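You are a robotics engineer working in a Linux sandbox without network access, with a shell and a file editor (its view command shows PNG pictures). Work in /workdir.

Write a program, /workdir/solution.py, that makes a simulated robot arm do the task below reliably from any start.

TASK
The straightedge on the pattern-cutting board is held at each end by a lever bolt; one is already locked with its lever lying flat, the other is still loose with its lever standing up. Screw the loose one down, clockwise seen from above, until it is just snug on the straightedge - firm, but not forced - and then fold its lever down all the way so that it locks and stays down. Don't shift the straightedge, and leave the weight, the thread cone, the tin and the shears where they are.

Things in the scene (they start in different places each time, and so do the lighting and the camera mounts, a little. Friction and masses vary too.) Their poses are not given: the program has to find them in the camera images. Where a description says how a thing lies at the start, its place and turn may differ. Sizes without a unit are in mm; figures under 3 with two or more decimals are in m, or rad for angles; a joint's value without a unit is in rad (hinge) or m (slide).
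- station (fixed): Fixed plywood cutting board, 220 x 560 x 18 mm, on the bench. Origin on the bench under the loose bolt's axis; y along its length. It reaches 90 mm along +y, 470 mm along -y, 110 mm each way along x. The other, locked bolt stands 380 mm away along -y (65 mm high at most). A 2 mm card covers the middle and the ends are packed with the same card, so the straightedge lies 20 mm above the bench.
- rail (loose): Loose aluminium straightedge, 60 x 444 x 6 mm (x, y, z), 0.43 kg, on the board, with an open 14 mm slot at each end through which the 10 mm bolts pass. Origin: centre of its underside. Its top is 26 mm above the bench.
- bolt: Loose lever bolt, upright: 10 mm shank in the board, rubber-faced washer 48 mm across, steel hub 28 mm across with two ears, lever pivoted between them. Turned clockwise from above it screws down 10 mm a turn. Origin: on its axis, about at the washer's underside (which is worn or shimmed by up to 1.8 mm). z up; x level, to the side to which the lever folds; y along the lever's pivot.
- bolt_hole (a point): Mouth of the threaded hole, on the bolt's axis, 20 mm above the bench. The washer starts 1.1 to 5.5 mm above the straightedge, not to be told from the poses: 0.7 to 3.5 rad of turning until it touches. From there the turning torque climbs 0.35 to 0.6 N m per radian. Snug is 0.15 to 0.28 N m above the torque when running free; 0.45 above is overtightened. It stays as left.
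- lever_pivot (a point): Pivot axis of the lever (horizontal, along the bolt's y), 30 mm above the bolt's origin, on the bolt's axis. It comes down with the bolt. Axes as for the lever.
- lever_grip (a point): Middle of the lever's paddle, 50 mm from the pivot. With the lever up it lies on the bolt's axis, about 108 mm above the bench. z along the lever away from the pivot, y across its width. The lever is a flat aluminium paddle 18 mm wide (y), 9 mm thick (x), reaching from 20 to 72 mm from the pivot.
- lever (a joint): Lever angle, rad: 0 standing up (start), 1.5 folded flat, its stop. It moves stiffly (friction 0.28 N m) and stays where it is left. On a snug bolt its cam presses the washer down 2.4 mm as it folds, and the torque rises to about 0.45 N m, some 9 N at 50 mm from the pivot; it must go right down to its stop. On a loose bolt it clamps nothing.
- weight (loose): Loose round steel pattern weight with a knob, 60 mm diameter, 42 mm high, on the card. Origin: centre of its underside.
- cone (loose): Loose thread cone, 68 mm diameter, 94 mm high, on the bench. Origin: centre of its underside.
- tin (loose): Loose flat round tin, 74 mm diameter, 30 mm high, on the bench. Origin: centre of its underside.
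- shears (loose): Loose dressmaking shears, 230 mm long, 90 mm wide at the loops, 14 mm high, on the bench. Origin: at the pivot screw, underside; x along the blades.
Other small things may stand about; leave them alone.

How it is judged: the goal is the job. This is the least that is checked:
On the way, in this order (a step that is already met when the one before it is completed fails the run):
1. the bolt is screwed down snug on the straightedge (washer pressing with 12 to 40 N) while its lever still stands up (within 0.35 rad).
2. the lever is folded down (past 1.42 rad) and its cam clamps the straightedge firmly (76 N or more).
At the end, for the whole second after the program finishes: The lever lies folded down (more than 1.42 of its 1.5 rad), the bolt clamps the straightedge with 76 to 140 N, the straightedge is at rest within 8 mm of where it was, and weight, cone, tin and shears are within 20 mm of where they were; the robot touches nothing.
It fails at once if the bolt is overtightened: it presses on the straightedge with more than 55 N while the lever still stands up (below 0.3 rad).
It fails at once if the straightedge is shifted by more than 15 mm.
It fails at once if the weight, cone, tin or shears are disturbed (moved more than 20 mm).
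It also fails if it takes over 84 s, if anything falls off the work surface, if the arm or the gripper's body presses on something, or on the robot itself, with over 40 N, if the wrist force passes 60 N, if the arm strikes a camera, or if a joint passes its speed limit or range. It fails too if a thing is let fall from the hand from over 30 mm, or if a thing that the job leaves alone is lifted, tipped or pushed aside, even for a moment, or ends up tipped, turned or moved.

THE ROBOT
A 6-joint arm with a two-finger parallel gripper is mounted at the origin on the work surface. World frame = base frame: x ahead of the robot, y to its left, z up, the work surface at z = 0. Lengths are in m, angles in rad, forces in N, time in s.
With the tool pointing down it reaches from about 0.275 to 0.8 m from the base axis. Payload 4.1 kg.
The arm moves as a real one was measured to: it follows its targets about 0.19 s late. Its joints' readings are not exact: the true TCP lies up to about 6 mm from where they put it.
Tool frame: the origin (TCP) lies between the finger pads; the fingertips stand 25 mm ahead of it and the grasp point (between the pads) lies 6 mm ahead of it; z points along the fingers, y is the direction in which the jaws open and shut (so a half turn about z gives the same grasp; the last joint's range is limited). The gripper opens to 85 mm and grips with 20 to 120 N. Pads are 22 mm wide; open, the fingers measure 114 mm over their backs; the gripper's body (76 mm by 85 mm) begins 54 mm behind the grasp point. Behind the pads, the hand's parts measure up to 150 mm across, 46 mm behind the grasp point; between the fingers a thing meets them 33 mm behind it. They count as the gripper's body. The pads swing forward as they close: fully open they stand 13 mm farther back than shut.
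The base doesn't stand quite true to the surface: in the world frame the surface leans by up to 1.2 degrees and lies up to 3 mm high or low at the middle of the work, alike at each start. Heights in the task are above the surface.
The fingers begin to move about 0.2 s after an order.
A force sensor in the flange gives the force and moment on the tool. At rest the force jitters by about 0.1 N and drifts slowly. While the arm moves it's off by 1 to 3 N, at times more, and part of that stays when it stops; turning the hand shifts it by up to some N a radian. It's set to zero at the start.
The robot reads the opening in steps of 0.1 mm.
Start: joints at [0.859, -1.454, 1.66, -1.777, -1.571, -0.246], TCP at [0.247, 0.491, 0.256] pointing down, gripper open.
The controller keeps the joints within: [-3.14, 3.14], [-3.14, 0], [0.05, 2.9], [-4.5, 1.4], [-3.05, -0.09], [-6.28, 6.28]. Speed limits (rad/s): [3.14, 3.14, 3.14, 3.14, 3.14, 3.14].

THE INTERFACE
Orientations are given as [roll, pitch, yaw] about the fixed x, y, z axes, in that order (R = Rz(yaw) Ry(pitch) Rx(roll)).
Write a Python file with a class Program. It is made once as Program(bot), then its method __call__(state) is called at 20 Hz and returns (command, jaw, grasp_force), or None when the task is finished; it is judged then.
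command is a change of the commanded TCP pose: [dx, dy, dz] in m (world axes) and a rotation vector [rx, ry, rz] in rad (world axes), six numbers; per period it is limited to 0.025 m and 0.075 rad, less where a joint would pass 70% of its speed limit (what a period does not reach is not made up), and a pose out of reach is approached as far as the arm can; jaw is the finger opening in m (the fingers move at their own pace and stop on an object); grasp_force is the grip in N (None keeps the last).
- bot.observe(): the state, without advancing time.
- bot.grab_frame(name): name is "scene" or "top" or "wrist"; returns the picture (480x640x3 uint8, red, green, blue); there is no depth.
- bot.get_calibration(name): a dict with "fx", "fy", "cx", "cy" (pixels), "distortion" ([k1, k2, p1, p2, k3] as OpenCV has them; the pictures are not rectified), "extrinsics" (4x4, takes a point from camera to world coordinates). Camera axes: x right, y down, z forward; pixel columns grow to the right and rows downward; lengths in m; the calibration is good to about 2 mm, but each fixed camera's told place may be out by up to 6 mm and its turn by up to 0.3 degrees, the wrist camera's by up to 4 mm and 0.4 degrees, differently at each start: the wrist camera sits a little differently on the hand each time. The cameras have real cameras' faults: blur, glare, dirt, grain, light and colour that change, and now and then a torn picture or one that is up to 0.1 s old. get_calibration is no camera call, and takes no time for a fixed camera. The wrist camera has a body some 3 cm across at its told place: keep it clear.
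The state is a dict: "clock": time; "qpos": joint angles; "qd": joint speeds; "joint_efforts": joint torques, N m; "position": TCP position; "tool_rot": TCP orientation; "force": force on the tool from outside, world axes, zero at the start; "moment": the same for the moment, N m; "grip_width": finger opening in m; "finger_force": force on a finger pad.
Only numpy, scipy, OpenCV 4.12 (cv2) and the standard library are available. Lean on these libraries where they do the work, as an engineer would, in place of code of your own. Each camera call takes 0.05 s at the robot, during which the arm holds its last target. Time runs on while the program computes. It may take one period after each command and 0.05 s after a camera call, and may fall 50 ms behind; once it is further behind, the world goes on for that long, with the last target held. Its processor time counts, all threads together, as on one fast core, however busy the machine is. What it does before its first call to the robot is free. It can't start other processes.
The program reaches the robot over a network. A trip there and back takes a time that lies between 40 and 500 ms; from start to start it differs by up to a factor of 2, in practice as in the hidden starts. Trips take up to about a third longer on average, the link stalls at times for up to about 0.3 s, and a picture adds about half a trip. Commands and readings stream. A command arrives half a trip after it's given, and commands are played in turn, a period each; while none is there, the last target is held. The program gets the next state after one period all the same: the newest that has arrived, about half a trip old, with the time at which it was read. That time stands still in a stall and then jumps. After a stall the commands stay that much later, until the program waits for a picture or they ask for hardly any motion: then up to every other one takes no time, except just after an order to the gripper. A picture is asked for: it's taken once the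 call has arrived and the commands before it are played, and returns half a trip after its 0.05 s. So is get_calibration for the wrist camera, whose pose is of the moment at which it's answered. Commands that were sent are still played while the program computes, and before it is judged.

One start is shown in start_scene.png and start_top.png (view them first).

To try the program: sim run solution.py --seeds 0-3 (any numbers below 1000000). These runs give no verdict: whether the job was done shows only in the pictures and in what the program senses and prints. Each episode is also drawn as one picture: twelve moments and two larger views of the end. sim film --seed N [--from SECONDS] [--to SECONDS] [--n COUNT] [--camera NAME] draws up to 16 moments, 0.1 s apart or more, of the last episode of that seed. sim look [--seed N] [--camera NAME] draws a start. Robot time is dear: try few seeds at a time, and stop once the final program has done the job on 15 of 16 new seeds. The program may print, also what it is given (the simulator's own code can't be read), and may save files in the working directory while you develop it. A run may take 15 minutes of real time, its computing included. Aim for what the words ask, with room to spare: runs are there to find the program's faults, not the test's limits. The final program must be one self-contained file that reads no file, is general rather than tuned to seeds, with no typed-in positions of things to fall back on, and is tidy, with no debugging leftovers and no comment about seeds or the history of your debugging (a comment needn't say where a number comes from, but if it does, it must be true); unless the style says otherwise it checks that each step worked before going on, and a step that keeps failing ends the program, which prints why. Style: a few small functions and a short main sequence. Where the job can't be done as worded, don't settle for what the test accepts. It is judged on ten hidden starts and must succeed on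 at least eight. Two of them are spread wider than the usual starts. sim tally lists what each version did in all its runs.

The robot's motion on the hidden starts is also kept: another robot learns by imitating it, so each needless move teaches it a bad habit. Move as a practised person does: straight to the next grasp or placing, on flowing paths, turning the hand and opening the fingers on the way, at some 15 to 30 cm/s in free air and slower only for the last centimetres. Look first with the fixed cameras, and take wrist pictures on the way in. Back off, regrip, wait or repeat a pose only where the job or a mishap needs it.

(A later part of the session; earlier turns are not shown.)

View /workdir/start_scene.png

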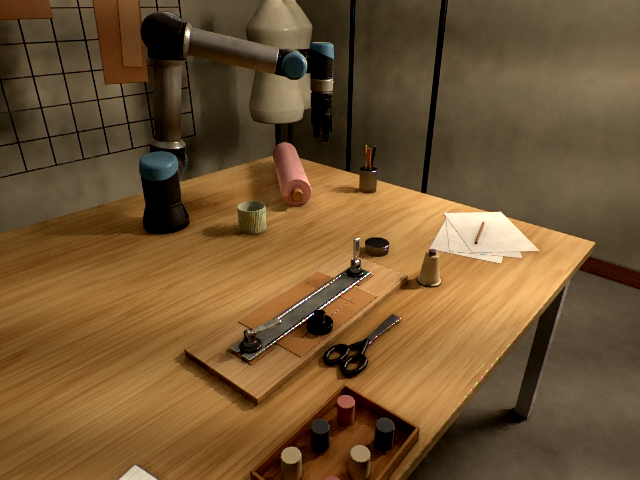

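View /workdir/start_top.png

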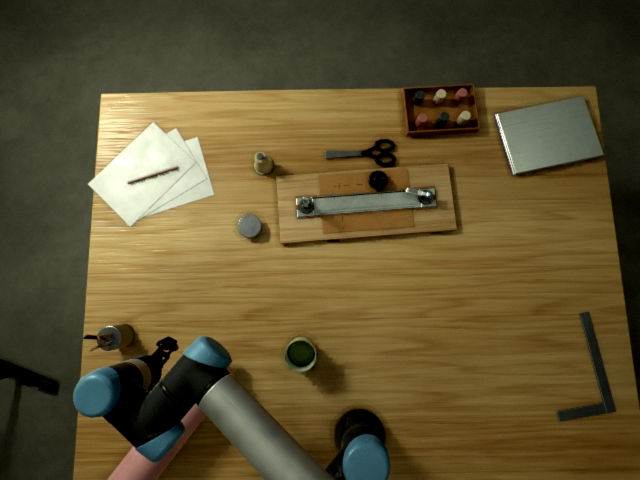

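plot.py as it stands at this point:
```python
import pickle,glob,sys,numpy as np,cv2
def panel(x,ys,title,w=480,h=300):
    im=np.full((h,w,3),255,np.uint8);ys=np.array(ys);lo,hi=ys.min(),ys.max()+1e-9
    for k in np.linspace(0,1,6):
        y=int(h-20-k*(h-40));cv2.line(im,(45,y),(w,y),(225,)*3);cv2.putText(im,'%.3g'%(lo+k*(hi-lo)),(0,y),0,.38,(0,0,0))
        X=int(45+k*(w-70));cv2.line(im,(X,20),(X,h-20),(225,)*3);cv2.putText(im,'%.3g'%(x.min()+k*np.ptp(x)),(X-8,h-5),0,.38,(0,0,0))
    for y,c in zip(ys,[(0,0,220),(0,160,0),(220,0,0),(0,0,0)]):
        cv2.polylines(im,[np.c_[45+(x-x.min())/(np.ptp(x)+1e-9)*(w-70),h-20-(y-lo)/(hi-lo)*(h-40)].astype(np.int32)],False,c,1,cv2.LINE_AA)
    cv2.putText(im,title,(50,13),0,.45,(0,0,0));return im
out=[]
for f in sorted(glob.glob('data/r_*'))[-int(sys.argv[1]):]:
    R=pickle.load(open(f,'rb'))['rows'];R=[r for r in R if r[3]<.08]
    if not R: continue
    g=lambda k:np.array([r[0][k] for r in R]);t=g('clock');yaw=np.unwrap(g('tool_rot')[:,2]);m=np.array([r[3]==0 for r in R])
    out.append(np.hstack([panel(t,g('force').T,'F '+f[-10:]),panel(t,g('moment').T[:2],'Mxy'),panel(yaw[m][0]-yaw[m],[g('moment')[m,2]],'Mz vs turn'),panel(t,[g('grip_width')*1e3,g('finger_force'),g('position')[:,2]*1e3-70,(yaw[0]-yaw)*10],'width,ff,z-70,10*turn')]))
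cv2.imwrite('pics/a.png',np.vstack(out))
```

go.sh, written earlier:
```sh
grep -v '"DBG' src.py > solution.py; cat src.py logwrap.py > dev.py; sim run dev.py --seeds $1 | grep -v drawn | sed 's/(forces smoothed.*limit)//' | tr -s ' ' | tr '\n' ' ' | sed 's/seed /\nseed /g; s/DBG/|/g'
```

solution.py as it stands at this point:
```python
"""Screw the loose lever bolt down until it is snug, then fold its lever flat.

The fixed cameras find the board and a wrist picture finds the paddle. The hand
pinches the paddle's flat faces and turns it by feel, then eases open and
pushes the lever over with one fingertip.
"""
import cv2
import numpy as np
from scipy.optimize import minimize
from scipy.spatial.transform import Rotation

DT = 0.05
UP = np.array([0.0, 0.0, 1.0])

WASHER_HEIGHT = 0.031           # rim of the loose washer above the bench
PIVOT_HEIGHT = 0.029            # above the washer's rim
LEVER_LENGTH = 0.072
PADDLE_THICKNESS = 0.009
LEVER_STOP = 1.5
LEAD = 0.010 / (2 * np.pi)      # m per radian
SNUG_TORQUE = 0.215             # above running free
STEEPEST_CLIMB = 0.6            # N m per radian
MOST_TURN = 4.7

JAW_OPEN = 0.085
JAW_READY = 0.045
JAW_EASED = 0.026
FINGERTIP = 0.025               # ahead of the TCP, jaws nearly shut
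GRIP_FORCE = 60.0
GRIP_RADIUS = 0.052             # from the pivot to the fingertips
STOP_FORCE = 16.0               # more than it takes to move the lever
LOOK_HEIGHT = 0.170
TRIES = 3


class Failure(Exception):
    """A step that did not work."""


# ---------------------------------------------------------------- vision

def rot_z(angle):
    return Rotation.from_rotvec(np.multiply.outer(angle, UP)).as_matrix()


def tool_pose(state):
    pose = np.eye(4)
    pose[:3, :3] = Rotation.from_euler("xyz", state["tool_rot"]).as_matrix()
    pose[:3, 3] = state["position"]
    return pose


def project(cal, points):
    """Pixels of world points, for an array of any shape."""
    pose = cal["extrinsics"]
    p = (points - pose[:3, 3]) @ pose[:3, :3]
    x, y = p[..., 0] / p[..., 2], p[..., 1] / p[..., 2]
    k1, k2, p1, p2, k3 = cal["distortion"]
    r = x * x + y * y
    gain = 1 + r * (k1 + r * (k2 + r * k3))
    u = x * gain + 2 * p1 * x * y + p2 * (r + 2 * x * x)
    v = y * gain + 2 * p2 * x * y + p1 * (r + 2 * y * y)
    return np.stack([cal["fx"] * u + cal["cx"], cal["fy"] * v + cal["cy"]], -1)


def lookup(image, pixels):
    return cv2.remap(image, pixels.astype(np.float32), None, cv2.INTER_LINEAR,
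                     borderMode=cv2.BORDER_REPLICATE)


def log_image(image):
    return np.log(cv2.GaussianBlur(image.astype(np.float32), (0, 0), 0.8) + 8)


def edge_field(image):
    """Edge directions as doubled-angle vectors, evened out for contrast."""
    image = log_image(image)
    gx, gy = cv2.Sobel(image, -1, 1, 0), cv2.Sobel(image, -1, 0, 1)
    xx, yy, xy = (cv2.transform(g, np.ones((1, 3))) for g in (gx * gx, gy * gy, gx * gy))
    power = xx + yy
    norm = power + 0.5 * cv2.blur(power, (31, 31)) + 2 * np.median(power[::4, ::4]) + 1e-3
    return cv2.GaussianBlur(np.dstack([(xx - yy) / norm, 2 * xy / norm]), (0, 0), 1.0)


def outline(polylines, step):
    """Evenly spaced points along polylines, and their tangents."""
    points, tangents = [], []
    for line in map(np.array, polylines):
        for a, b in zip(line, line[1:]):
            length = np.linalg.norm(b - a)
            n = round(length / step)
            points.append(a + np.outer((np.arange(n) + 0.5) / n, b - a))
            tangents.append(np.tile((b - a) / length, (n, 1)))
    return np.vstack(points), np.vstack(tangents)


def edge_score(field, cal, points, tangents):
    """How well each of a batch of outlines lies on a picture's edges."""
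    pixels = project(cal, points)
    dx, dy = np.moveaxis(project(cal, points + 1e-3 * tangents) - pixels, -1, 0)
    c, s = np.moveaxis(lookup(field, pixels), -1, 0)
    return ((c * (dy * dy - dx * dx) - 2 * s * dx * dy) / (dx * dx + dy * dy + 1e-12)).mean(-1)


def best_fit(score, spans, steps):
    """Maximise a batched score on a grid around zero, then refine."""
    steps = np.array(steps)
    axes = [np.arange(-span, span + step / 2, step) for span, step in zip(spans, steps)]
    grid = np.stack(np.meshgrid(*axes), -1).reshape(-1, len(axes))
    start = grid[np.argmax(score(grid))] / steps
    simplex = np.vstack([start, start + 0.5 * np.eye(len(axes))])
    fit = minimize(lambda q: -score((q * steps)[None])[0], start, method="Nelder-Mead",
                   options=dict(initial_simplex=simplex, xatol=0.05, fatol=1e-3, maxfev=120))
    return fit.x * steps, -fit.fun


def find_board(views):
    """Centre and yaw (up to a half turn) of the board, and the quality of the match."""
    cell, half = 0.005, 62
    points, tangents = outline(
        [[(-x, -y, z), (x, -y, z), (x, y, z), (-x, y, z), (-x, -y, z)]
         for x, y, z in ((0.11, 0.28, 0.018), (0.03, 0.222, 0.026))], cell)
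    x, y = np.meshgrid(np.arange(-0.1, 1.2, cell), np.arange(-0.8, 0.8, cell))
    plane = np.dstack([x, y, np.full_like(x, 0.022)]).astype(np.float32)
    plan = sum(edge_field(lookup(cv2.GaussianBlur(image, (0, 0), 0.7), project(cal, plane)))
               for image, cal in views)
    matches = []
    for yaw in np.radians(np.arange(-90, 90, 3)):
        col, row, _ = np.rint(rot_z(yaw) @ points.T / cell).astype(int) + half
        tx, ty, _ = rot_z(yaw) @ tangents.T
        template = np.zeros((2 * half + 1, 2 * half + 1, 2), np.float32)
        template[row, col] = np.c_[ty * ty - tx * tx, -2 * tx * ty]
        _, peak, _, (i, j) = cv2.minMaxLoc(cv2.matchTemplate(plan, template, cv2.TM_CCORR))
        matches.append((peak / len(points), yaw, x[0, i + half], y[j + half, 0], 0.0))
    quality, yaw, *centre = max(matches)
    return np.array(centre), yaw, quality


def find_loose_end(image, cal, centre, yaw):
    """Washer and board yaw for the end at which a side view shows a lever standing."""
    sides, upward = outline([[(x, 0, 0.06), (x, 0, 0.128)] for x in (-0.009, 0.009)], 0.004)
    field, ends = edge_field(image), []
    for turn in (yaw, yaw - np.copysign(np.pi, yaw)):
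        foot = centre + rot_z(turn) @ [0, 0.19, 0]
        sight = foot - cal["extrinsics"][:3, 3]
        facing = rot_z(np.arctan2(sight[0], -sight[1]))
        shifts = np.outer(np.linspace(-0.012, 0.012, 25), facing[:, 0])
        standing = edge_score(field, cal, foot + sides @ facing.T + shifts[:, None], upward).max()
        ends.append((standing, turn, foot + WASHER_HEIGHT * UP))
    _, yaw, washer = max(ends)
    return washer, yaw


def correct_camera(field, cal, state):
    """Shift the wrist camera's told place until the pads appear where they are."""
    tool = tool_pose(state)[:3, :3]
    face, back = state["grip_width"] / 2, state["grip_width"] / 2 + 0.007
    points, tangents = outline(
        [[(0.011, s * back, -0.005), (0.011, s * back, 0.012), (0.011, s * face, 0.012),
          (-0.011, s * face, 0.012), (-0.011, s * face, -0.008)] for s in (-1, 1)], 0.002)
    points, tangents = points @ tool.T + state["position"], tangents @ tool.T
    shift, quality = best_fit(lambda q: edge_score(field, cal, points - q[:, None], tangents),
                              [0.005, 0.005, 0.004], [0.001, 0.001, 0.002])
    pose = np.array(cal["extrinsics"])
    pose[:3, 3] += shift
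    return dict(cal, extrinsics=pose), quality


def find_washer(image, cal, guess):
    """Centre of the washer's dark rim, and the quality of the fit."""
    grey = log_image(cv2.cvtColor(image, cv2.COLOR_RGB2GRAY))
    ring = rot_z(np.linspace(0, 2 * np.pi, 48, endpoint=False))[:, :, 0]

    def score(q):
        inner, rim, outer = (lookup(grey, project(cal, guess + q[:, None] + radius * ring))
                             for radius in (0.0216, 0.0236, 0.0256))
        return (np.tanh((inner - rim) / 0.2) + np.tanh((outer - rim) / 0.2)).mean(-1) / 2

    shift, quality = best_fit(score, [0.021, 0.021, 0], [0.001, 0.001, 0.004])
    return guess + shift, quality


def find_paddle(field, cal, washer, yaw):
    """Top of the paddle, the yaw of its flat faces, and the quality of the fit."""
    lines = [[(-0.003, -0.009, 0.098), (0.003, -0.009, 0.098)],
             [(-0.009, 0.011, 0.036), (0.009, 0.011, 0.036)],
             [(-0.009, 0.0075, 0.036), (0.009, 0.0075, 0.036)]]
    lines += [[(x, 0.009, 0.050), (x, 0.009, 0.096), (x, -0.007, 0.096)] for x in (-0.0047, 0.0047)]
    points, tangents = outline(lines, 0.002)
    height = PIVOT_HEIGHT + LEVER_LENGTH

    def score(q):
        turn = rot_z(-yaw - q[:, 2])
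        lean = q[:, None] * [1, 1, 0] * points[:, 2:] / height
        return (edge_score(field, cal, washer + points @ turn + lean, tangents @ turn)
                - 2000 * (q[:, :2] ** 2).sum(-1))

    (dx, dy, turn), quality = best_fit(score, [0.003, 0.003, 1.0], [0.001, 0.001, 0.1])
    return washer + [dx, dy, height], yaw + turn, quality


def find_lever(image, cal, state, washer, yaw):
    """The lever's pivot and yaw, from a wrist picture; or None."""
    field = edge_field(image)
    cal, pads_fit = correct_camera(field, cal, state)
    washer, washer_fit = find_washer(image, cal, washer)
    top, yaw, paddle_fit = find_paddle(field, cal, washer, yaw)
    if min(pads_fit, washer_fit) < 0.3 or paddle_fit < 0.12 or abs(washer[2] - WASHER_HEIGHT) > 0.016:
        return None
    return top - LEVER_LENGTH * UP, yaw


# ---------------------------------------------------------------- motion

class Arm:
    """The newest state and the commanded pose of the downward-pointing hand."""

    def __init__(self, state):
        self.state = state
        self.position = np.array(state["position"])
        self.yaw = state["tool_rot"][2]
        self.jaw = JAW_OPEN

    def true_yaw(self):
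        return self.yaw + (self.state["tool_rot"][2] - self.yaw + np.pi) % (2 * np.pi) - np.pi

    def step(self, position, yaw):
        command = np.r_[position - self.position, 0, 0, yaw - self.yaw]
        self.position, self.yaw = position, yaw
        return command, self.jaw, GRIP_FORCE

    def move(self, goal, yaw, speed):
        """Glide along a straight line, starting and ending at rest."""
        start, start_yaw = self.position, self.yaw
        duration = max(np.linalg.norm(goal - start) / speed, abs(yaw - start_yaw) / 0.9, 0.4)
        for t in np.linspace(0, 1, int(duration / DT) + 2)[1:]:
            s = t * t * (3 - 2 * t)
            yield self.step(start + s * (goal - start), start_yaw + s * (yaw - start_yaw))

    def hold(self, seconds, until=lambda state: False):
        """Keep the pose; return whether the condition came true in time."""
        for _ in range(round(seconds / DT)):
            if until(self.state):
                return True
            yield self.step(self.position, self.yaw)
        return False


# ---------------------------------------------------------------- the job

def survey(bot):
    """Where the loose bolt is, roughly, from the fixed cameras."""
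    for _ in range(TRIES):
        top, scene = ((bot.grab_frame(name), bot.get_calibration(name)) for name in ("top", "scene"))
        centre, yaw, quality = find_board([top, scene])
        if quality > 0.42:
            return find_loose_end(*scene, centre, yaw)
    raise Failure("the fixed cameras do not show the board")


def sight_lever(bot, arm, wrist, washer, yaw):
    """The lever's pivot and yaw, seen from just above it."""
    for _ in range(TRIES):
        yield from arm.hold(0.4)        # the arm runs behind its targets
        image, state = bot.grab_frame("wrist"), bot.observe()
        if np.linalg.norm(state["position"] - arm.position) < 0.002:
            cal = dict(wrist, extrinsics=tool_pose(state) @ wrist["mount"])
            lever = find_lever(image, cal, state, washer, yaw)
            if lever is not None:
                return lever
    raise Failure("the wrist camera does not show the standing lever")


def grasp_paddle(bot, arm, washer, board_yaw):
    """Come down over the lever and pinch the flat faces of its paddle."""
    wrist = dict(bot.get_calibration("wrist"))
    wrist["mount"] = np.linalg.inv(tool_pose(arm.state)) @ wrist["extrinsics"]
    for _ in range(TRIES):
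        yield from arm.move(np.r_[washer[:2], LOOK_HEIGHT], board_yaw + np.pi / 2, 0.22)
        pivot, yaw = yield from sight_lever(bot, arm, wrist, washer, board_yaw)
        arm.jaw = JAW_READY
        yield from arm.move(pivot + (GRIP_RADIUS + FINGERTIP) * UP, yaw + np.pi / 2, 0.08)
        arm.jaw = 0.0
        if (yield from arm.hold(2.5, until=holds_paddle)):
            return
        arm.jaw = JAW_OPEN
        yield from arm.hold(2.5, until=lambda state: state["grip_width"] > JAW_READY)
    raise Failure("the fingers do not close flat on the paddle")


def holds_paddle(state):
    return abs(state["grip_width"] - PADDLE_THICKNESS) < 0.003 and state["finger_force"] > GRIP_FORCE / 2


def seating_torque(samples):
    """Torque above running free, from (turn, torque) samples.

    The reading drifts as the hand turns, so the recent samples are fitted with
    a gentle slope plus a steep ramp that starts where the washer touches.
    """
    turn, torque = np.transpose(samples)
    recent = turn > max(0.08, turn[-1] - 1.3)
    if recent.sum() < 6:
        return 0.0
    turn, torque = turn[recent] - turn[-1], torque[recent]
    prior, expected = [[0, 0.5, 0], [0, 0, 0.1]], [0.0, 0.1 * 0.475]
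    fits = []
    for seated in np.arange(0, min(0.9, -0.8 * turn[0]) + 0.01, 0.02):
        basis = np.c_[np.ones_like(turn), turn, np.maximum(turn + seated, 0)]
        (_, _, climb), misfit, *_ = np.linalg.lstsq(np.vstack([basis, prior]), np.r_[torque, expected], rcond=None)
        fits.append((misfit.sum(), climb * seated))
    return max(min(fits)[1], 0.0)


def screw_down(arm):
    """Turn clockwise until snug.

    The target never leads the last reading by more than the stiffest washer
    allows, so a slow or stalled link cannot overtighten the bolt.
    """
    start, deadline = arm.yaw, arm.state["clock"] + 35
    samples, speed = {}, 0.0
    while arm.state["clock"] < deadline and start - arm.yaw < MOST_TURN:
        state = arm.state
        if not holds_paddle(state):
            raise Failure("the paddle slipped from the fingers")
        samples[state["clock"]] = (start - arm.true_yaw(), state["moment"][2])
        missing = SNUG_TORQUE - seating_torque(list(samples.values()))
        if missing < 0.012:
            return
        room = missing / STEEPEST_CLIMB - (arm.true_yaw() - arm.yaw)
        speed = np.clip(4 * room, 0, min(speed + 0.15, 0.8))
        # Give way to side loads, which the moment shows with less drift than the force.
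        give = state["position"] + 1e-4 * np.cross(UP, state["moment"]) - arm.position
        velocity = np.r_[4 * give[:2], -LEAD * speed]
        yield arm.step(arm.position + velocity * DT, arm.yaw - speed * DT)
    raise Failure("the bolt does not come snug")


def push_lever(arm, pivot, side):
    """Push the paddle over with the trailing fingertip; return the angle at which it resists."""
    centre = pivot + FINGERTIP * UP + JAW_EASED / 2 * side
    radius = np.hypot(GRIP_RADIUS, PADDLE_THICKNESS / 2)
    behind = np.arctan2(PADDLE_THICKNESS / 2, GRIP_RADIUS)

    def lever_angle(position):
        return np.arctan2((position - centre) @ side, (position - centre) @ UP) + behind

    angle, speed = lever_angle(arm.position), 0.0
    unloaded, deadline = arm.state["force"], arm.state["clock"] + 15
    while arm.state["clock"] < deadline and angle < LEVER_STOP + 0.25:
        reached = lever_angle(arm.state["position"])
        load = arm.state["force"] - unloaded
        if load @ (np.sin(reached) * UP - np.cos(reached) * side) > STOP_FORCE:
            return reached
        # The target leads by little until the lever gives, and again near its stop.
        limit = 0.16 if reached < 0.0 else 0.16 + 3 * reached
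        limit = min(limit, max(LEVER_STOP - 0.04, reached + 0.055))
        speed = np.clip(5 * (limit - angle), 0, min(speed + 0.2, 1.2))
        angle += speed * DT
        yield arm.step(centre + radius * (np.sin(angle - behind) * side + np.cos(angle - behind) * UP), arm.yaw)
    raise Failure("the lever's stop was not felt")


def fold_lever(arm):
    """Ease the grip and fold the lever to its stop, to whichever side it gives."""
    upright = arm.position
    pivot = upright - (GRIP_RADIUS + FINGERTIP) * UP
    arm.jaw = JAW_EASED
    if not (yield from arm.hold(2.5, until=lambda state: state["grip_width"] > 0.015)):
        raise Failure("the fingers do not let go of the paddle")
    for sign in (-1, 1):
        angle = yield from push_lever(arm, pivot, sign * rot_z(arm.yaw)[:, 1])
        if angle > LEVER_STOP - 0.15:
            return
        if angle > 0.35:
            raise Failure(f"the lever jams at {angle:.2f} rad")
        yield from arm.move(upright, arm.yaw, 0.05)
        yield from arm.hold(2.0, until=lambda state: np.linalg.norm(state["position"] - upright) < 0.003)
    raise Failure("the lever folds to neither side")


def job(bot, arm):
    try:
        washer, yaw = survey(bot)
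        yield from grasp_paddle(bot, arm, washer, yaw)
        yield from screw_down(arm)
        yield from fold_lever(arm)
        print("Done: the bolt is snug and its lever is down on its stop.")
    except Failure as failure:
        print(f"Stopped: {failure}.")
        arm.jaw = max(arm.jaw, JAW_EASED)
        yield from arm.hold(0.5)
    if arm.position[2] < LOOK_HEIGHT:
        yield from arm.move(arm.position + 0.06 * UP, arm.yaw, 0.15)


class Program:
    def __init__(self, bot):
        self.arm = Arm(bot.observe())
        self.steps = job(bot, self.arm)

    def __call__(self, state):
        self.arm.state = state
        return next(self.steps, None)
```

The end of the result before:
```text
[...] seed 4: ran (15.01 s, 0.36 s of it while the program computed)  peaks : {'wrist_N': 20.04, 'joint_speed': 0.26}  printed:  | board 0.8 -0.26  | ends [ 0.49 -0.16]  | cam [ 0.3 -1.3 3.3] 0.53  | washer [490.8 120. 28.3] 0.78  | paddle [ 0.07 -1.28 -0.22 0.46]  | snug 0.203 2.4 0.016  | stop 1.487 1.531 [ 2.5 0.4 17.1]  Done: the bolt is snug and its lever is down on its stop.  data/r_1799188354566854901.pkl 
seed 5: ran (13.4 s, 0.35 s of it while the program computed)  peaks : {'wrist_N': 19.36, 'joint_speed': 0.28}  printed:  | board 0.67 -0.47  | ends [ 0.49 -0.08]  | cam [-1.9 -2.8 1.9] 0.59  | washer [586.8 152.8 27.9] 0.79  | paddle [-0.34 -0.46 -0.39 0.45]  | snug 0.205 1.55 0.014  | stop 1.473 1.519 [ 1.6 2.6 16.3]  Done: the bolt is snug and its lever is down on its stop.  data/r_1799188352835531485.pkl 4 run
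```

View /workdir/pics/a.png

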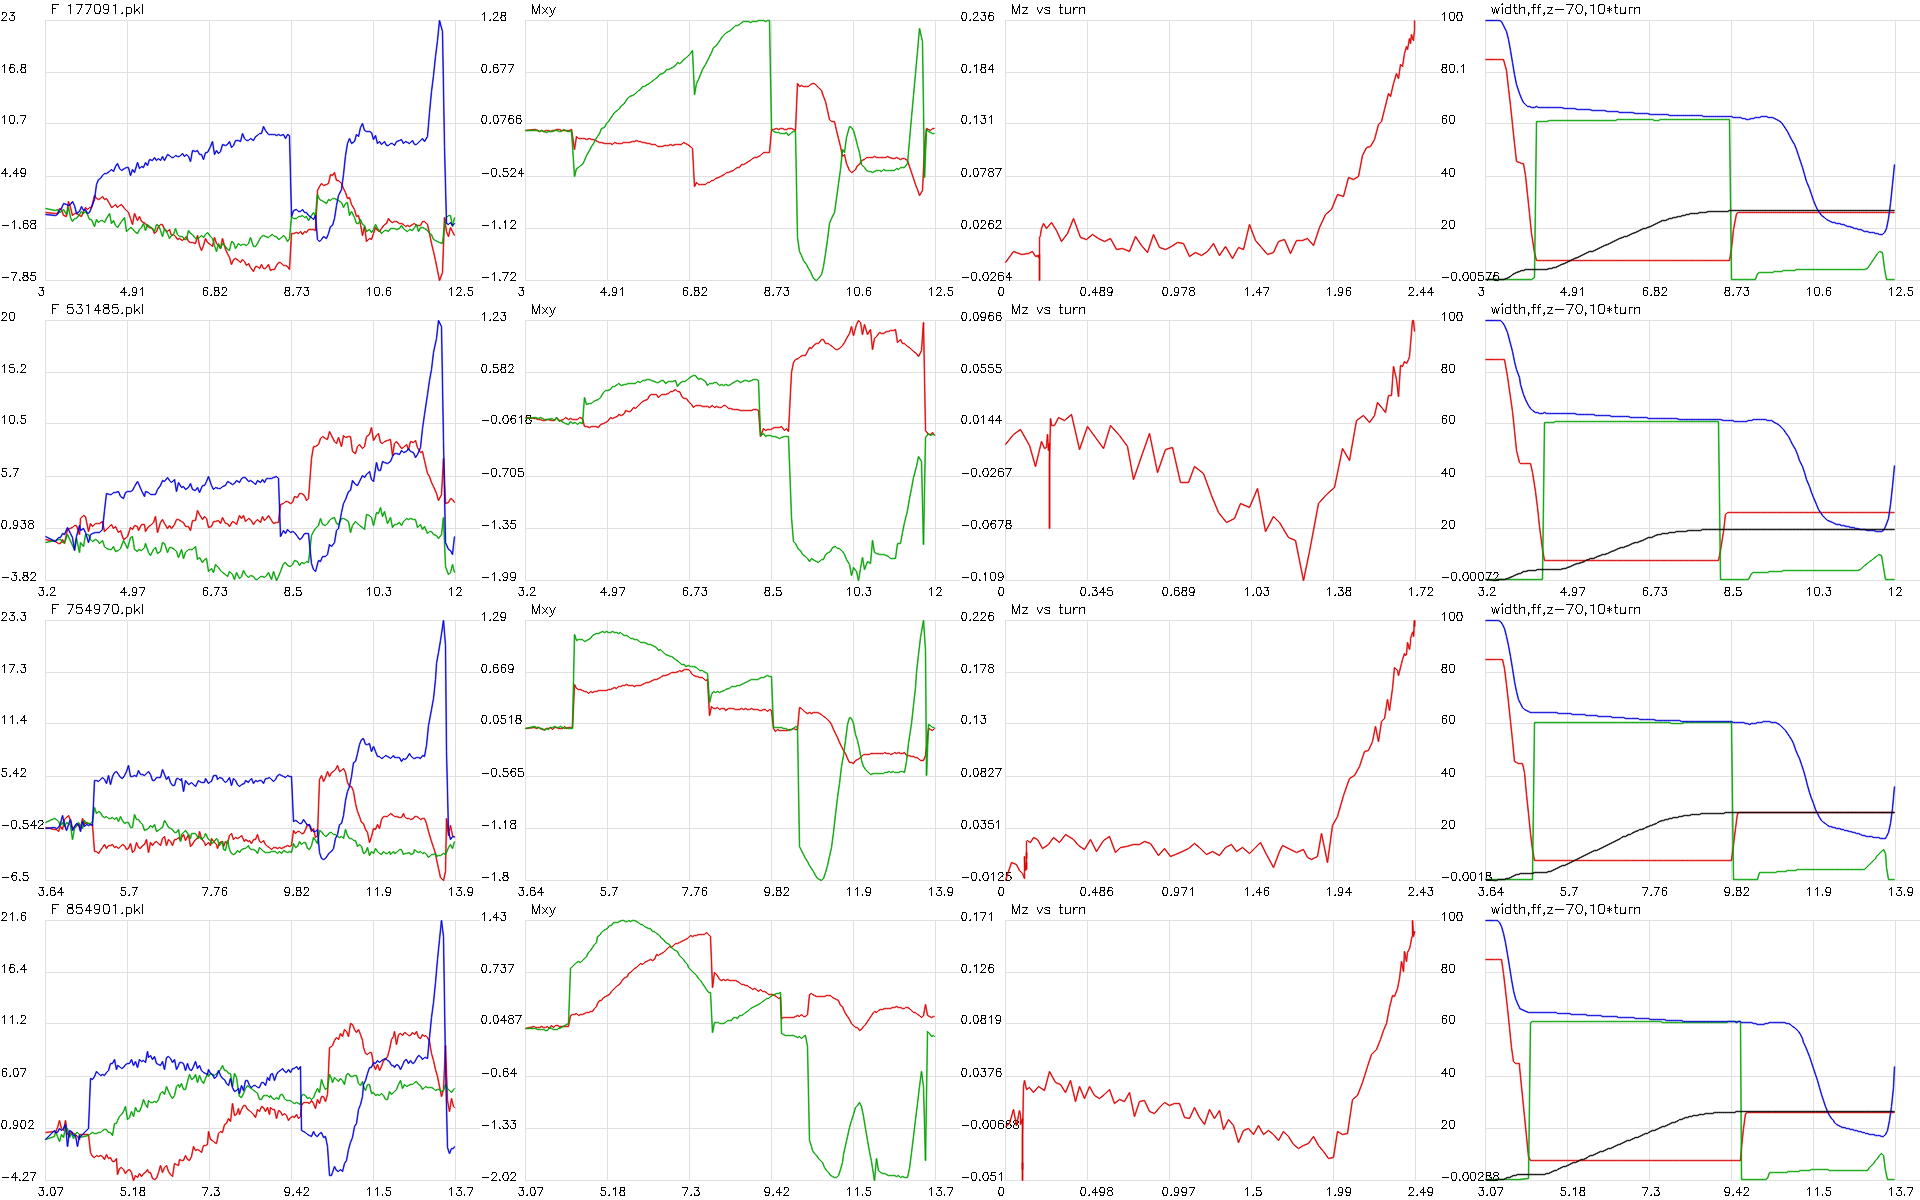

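```bash
cd /workdir; python - <<'E'
s=open('src.py').read()
a='''        load = arm.state["force"] - unloaded
        if load @ (np.sin(reached) * UP - np.cos(reached) * side) > STOP_FORCE:
'''
assert a in s
s=s.replace(a,'''        load = (arm.state["force"] - unloaded) @ (np.sin(reached) * UP - np.cos(reached) * side)
        if load > STOP_FORCE and arm.state["finger_force"] > 0.4 * STOP_FORCE:
''').replace('''        limit = 0.16 if reached < 0.0 else 0.16 + 3 * reached
        limit = min(limit, max(''','''        limit = min(0.16 + 3 * max(reached, 0), max(''')
open('src.py','w').write(s)
E
cat > chk.py <<'E'
import pickle,glob,sys,numpy as np
for f in sorted(glob.glob('data/r_*'))[-int(sys.argv[1]):]:
    R=pickle.load(open(f,'rb'))['rows'];R=list({r[0]['clock']:r for r in R}.values())
    g=lambda k:np.array([r[0][k] for r in R]);M=g('moment');ff=g('finger_force');h=np.where(ff>50)[0]
    if not len(h): print(f,'no grasp');continue
    a,b=h[0],h[-1];y=-np.unwrap(g('tool_rot')[:,2]);y-=y[a];i=np.arange(len(y))
    free=M[(i>a)&(y>.04)&(y<.25),2].mean()-M[a-7:a-1,2].mean();drop=M[b-3:b+1,2].mean()-M[b+2:b+7,2].mean()
    p=b+2+np.argmax(ff[b+2:]);z=g('position')[:,2];m=(i>b)&(i<p)&(z>z[p]+.002)&(z<z[p]+.009)
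    print(f[-10:],'free %.3f drop %.3f snug %.3f | Mxy %.1f | fold Fz %.1f'%(free,drop,drop-free,np.hypot(*M[a:b,:2].T).max(),np.median(g('force')[m,2])-g('force')[b+2:b+7,2].mean()),'q6 %.2f'%g('qpos')[:,5].max())
E
python chk.py 4; sed 's/for sign in (-1, 1)/for sign in (1, -1)/' src.py | cat - logwrap.py > flip.py; sim run flip.py --seeds 6-6; sh go.sh 8-11;echo; python chk.py 5; python plot.py 5
```

View /workdir/pics/a.png

```text
177091.pkl free 0.025 drop 0.242 snug 0.216 | Mxy 1.3 | fold Fz 8.0 q6 1.19
531485.pkl free 0.009 drop 0.250 snug 0.241 | Mxy 0.6 | fold Fz 6.7 q6 0.88
754970.pkl free 0.025 drop 0.237 snug 0.211 | Mxy 1.2 | fold Fz 7.3 q6 1.17
854901.pkl free 0.028 drop 0.239 snug 0.211 | Mxy 1.6 | fold Fz 7.0 q6 1.29
seed 6: ran (14.24 s, 0.38 s of it while the program computed)
  peaks (forces smoothed over 0.04 s; joint_speed as a share of its limit): {'wrist_N': 29.59, 'joint_speed': 0.26}
  printed:
    DBG board 0.72 -0.21
    DBG ends [ 0.54 -0.04]
    DBG cam [-0.7 -0.2 -2.7] 0.55
    DBG washer [524.3 107.2  27.4] 0.65
    DBG paddle [-0.13 -2.32 -0.22  0.41]
    DBG snug 0.204 1.49 0.013
    DBG stop 0.079 0.228 18.6
    DBG stop 1.481 1.523 17.7
    Done: the bolt is snug and its lever is down on its stop.
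    data/r_1799188395722935798.pkl
seed 6 drawn, picture: /workdir/pics/film_23_6.png
1 run

seed 8: ran (13.57 s, 0.35 s of it while the program computed)  peaks : {'wrist_N': 19.56, 'joint_speed': 0.32}  printed:  | board 0.61 0.05  | ends [ 0.48 -0.07]  | cam [ 2.1 0.7 -0.8] 0.6  | washer [516.6 237.3 30.8] 0.78  | paddle [ 1.01 -1.61 -0.19 0.33]  | snug 0.203 2.11 0.015  | stop 1.501 1.546 16.8  Done: the bolt is snug and its lever is down on its stop.  data/r_1799188417106581254.pkl 
seed 9: ran (15.97 s, 0.36 s of it while the program computed)  peaks : {'wrist_N': 25.03, 'joint_speed': 0.38}  printed:  | board 0.9 0.26  | ends [ 0.27 -0.19]  | cam [-0.9 -0.4 -0.6] 0.64  | washer [464. 43.2 29.4] 0.62  | paddle [-0.6 0.22 -0.37 0.45]  | snug 0.208 2.67 0.012  | stop 1.54 1.578 17.5  Done: the bolt is snug and its lever is down on its stop.  data/r_1799188419992871622.pkl 
seed 10: ran (13.86 s, 0.38 s of it while the program computed)  peaks : {'wrist_N': 17.4, 'joint_speed': 0.23}  printed:  | board 0.69 -0.63  | ends [ 0.48 -0.14]  | cam [ 3.6 -0.3 1.3] 0.49  | washer [653.5 -30.2 22.4] 0.78  | paddle [-0.98 -3.17 -0.18 0.39]  | snug 0.21 2.02 0.012  | stop 1.411 1.459 16.1  Done: the bolt is snug and its lever is down on its stop.  data/r_1799188417260484755.pkl 
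seed 11: ran (14.4 s, 0.29 s of it while the program computed)  peaks : {'wrist_N': 21.2, 'joint_speed': 0.22}  printed:  | board 0.59 -0.94  | ends [ 0.5 -0.1]  | cam [2.1 2. 1.5] 0.61  | washer [639. 17.4 28.4] 0.74  | paddle [-0.13 -1.5 -0.24 0.46]  | snug 0.204 1.71 0.012  | stop 1.512 1.556 16.3  Done: the bolt is snug and its lever is down on its stop.  data/r_1799188418928807095.pkl 4 run 
935798.pkl free 0.028 drop 0.215 snug 0.187 | Mxy 2.0 | fold Fz nan q6 0.33
581254.pkl free 0.017 drop 0.216 snug 0.199 | Mxy 2.5 | fold Fz 7.1 q6 0.87
484755.pkl free 0.044 drop 0.280 snug 0.236 | Mxy 2.3 | fold Fz 7.2 q6 1.01
807095.pkl free 0.021 drop 0.248 snug 0.227 | Mxy 1.3 | fold Fz 7.9 q6 1.14
871622.pkl free 0.039 drop 0.247 snug 0.208 | Mxy 2.0 | fold Fz 8.3 q6 1.00
numpy/_core/fromnumeric.py:3860: RuntimeWarning: Mean of empty slice.
  return _methods._mean(a, axis=axis, dtype=dtype,
numpy/_core/_methods.py:144: RuntimeWarning: invalid value encountered in scalar divide
  ret = ret.dtype.type(ret / rcount)
```

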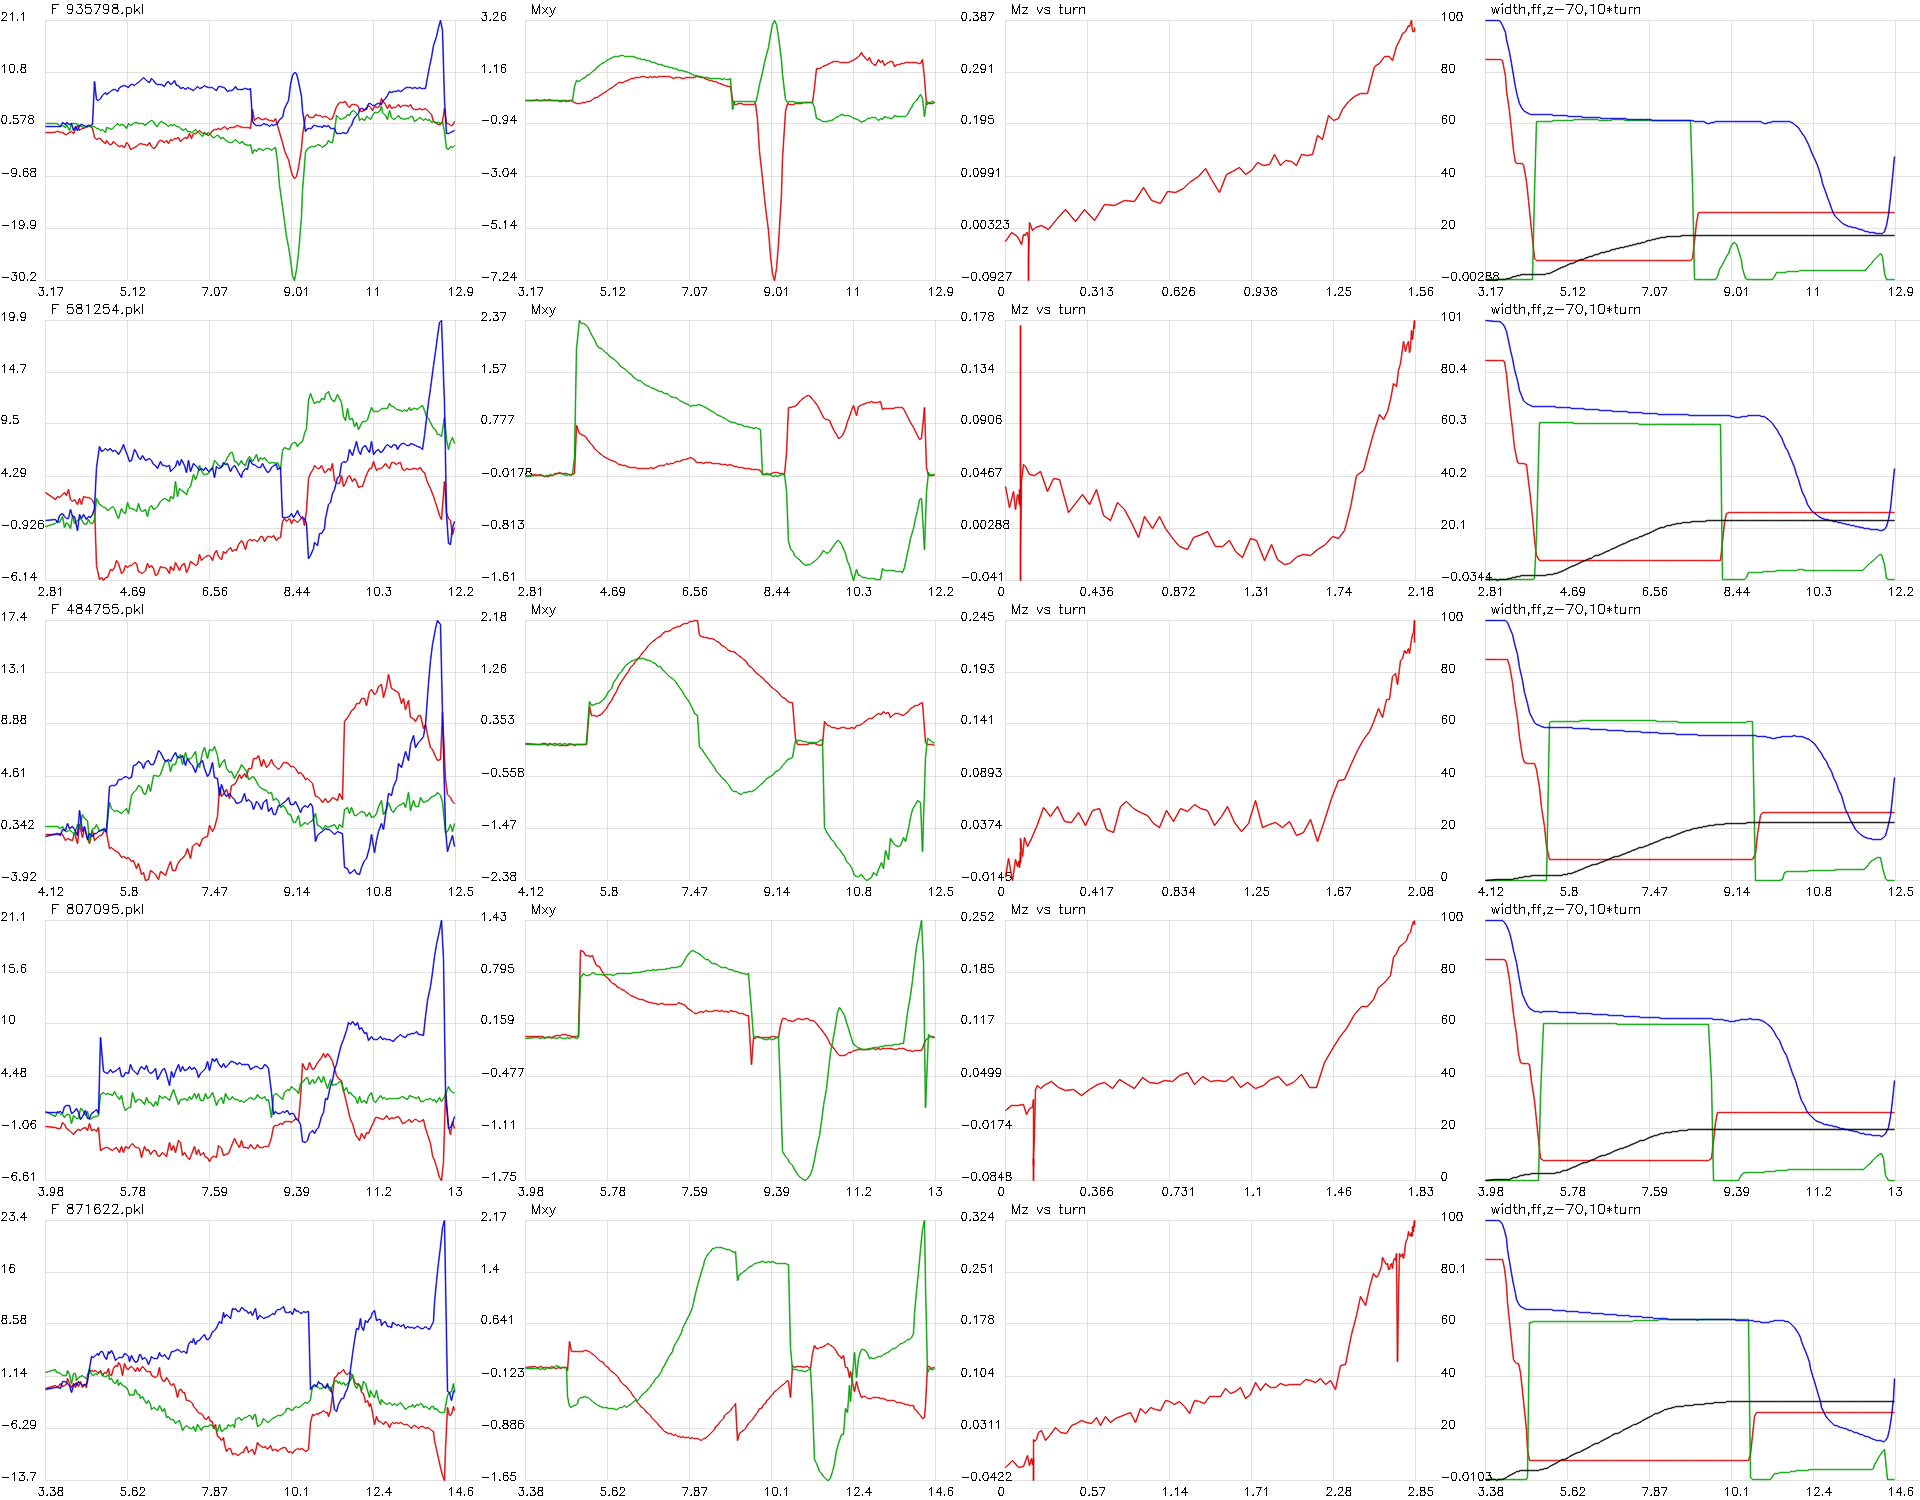

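```bash
cd /workdir; python - <<'E'
s=open('src.py').read()
def rep(a,b):
    global s
    assert s.count(a)==1,a
    s=s.replace(a,b)
rep("WASHER_HEIGHT = 0.031","WASHER_HEIGHT = 0.030")
rep('''    return guess + shift, quality
''','''    # The rim's size gives its distance only roughly: meet the expected height halfway.
    sight = guess + shift - cal["extrinsics"][:3, 3]
    return guess + shift - sight / sight[2] * shift[2] / 2, quality
''')
rep("WASHER_HEIGHT) > 0.016","WASHER_HEIGHT) > 0.01")
rep("angle > LEVER_STOP - 0.15:\n            return","angle > LEVER_STOP - 0.15:\n            print(f\"Lever folded: its stop was felt at {angle:.2f} rad.\")\n            return")
rep('''            print("DBG snug", round(SNUG_TORQUE - missing, 3), round(start - arm.yaw, 2), round(arm.true_yaw() - arm.yaw, 3))
''','''            print(f"Bolt snug: {SNUG_TORQUE - missing:.2f} N m after {start - arm.yaw:.2f} rad.")
''')
rep('''        print("Done: the bolt is snug and its lever is down on its stop.")\n''','')
rep('''    prior, expected = [[0, 0.5, 0], [0, 0, 0.1]], [0.0, 0.1 * 0.475]
''','''    # Two extra equations pull the fit toward no drift and a middling climb.
    prior, readings = [[0, 0.5, 0], [0, 0, 0.1]], np.r_[torque, 0.0, 0.1 * 0.475]
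''')
rep("np.r_[torque, expected]","readings")
rep("LEAD = 0.010 / (2 * np.pi)      # m per radian","LEAD = 0.010 / (2 * np.pi)      # the screw's descent per radian")
rep("MOST_TURN = 4.7","MOST_TURN = 4.9")
open('src.py','w').write(s)
E
grep -v '"DBG' src.py > solution.py
cat > stress.py <<'E'
import pickle,glob
from solution import *
np.set_printoptions(precision=1,suppress=True,linewidth=200)
rng=np.random.default_rng(0)
def tear(im):
    im=im.copy();r=rng.integers(180,330);im[r:]=np.roll(im[r:],rng.integers(5,20),1);return im
A={'bright':lambda i:i*1.5,'dark':lambda i:i*.2+rng.normal(0,2,i.shape),'noise':lambda i:i+rng.normal(0,10,i.shape),'blur':lambda i:cv2.GaussianBlur(i,(0,0),1.5),'tear':tear}
Ls=[pickle.load(open(f,'rb')) for f in sorted(glob.glob('data/r_*'))]
for k,f in A.items():
    g=lambda i:np.clip(f(i),0,255).astype(np.uint8);o=[];b=[]
    for L in Ls:
        a=L['lever'][0][0];p,y=find_lever(*a);r=find_lever(g(a[0]),*a[1:])
        o.append('None' if r is None else '%.1f/%.2f'%(np.linalg.norm(r[0]-p)*1e3,abs(r[1]-y)))
        v=[(g(i),c) for i,c in L['board'][0][0][0]];c,yy,q=find_board(v);w,_=find_loose_end(*v[1],c,yy)
        b.append('%.0f/%.2f'%(np.linalg.norm((w-p)[:2])*1e3,q))
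    print(k,*o);print('   board',*b)
E
python stress.py
```

```text
bright 0.4/0.01 0.1/0.00 0.2/0.01 None 0.2/0.00 0.1/0.01 0.2/0.00 0.3/0.00 0.3/0.00 0.3/0.07 0.1/0.01 0.5/0.00 0.5/0.01
   board 8/0.64 12/0.66 5/0.86 4/0.77 5/0.86 6/0.65 11/0.66 2/0.77 5/0.71 20/0.60 3/0.68 10/0.49 9/0.87
dark 0.2/0.00 1.2/0.00 0.1/0.00 0.2/0.00 0.3/0.02 0.2/0.00 0.3/0.00 0.3/0.01 0.2/0.00 0.3/0.02 0.6/0.00 0.2/0.00 0.1/0.00
   board 8/0.73 12/0.68 5/0.86 4/0.77 5/0.86 6/0.68 11/0.67 2/0.80 0/0.71 18/0.60 3/0.69 9/0.59 8/0.93
noise 0.2/0.00 0.5/0.01 0.1/0.01 0.2/0.01 0.4/0.02 0.2/0.01 0.3/0.01 0.1/0.00 0.1/0.01 0.6/0.04 0.5/0.00 0.4/0.00 0.2/0.01
   board 8/0.70 12/0.65 5/0.84 4/0.76 5/0.84 6/0.66 11/0.65 2/0.77 0/0.71 20/0.56 3/0.67 9/0.58 8/0.89
blur 0.4/0.01 0.7/0.02 0.3/0.02 0.2/0.00 1.5/0.10 0.9/0.02 0.8/0.03 1.7/0.10 0.4/0.01 1.2/0.02 1.3/0.00 0.6/0.00 0.4/0.00
   board 4/0.75 12/0.64 5/0.85 4/0.76 5/0.85 6/0.66 11/0.64 2/0.76 5/0.72 18/0.61 3/0.66 10/0.57 8/0.90
tear 0.8/0.08 1.1/0.12 1.1/0.02 0.5/0.21 0.9/0.02 1.6/0.07 4.6/0.01 None 1.9/0.00 4.6/0.22 7.2/0.00 6.9/0.02 7.8/0.07
   board 2/0.60 12/0.49 3/0.68 53/0.53 25/0.59 31/0.59 46/0.63 6/0.65 15/0.53 14/0.55 408/0.54 45/0.45 22/0.74
```

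```bash
cd /workdir; python - <<'E'
s=open('src.py').read()
def rep(a,b):
    global s
    assert s.count(a)==1,a
    s=s.replace(a,b)
rep("[0.021, 0.021, 0], [0.001, 0.001, 0.004]","[0.036, 0.036, 0], [0.0012, 0.0012, 0.004]")
rep("np.linspace(-0.012, 0.012, 25)","np.linspace(-0.02, 0.02, 41)")
rep('''"""Washer and board yaw for the end at which a side view shows a lever standing."""''','''"""Washer and board yaw for the end at which a lever stands, and how clear the choice is."""''')
rep('''    _, yaw, washer = max(ends)
    return washer, yaw
''','''    (other, _, _), (standing, yaw, washer) = sorted(ends)
    return washer, yaw, standing - other
''')
rep('''        if quality > 0.42:
            return find_loose_end(*scene, centre, yaw)
    raise Failure("the fixed cameras do not show the board")''','''        washer, yaw, margin = find_loose_end(*scene, centre, yaw)
        if quality > 0.35 and margin > 0.15:
            return washer, yaw
    raise Failure("the fixed cameras do not show the board with a standing lever")''')
open('src.py','w').write(s)
E
grep -v '"DBG' src.py > solution.py; python - <<'E'
import pickle,glob
from src import *
L=pickle.load(open(sorted(glob.glob('data/r_*'))[3],'rb'));a=L['lever'][0][0];o=[]
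for k in(1,1.1,1.2,1.3,1.5):
    im=np.clip(a[0]*float(k),0,255).astype(np.uint8);print(k,find_lever(im,*a[1:]));o.append(cv2.resize(im[170:350,230:360,::-1],None,fx=2.5,fy=2.5))
cv2.imwrite('pics/a.png',np.hstack(o))
E
```

View /workdir/pics/a.png

```text
DBG cam [-0.6  2.4 -1.5] 0.57
DBG washer [572.9 117.3  30.8] 0.72
DBG paddle [ 0.88 -0.65 -0.18  0.4 ]
1 (array([0.57375799, 0.116613  , 0.05976366]), np.float64(-0.603531907794241))
DBG cam [-0.7  2.2 -1.8] 0.55
DBG washer [572.8 117.1  30.3] 0.68
DBG paddle [ 1.   -0.34 -0.17  0.3 ]
1.1 (array([0.57376268, 0.11673974, 0.0593125 ]), np.float64(-0.5905872710549614))
DBG cam [-0.7  2.2 -1.9] 0.53
DBG washer [572.6 117.1  30.1] 0.63
DBG paddle [ 1.1   0.15 -0.18  0.21]
1.2 (array([0.57375249, 0.11720625, 0.05914865]), np.float64(-0.6037100277316002))
DBG cam [-0.7  2.1 -1.9] 0.5
DBG washer [572.6 117.   30.1] 0.59
DBG paddle [ 1.33  0.24 -0.18  0.13]
1.3 (array([0.57395055, 0.11722691, 0.05907023]), np.float64(-0.5993715482349836))
DBG cam [-0.8  2.  -2.1] 0.43
DBG washer [572.6 116.8  29.9] 0.48
DBG paddle [ 0.89 -0.48 -0.52  0.05]
1.5 None
```

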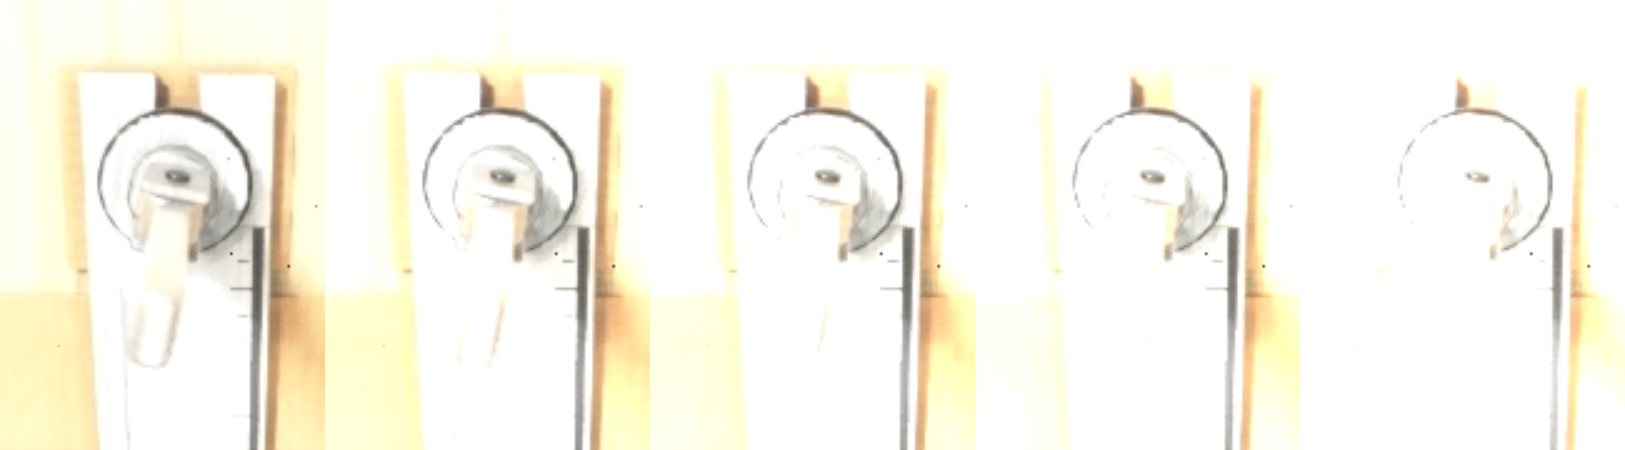

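```bash
cd /workdir; python - <<'E'
s=open('src.py').read()
def rep(a,b):
    global s
    assert s.count(a)==1,a
    s=s.replace(a,b)
rep('''Top of the paddle, the yaw of its flat faces, and the quality of the fit.''','''Top of the paddle and the yaw of its flat faces.''')
rep('''    return washer + [dx, dy, height], yaw + turn, quality
''','''    if quality < 0.12:      # lost in glare: aim over the washer and let the pads square it up
        return washer + height * UP, yaw
    return washer + [dx, dy, height], yaw + turn
''')
rep('''    top, yaw, paddle_fit = find_paddle(field, cal, washer, yaw)\n''','')
rep(" or paddle_fit < 0.12","")
rep("    return top - LEVER","    top, yaw = find_paddle(field, cal, washer, yaw)\n    return top - LEVER")
open('src.py','w').write(s)
E
grep -v '"DBG' src.py > solution.py
sed 's/quality < 0.12/quality < 9/' src.py | cat - logwrap.py > flip.py; sim run flip.py --seeds 7-7; python chk.py 1
```

```text
seed 7: ran (14.72 s, 0.34 s of it while the program computed)
  peaks (forces smoothed over 0.04 s; joint_speed as a share of its limit): {'wrist_N': 19.17, 'joint_speed': 0.23}
  printed:
    DBG board 0.81 -0.42
    DBG ends [ 0.59 -0.06]
    DBG cam [ 1.5 -0.9 -0.5] 0.52
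    DBG washer [565.1 182.9  29.8] 0.76
    DBG paddle [-0.34 -1.58 -0.21  0.5 ]
    Bolt snug: 0.20 N m after 2.57 rad.
    DBG stop 1.478 1.524 16.2
    Lever folded: its stop was felt at 1.48 rad.
    data/r_1799188601186078642.pkl
seed 7 drawn, picture: /workdir/pics/film_28_7.png
1 run
078642.pkl free 0.021 drop 0.240 snug 0.220 | Mxy 1.5 | fold Fz 6.8 q6 1.50
```

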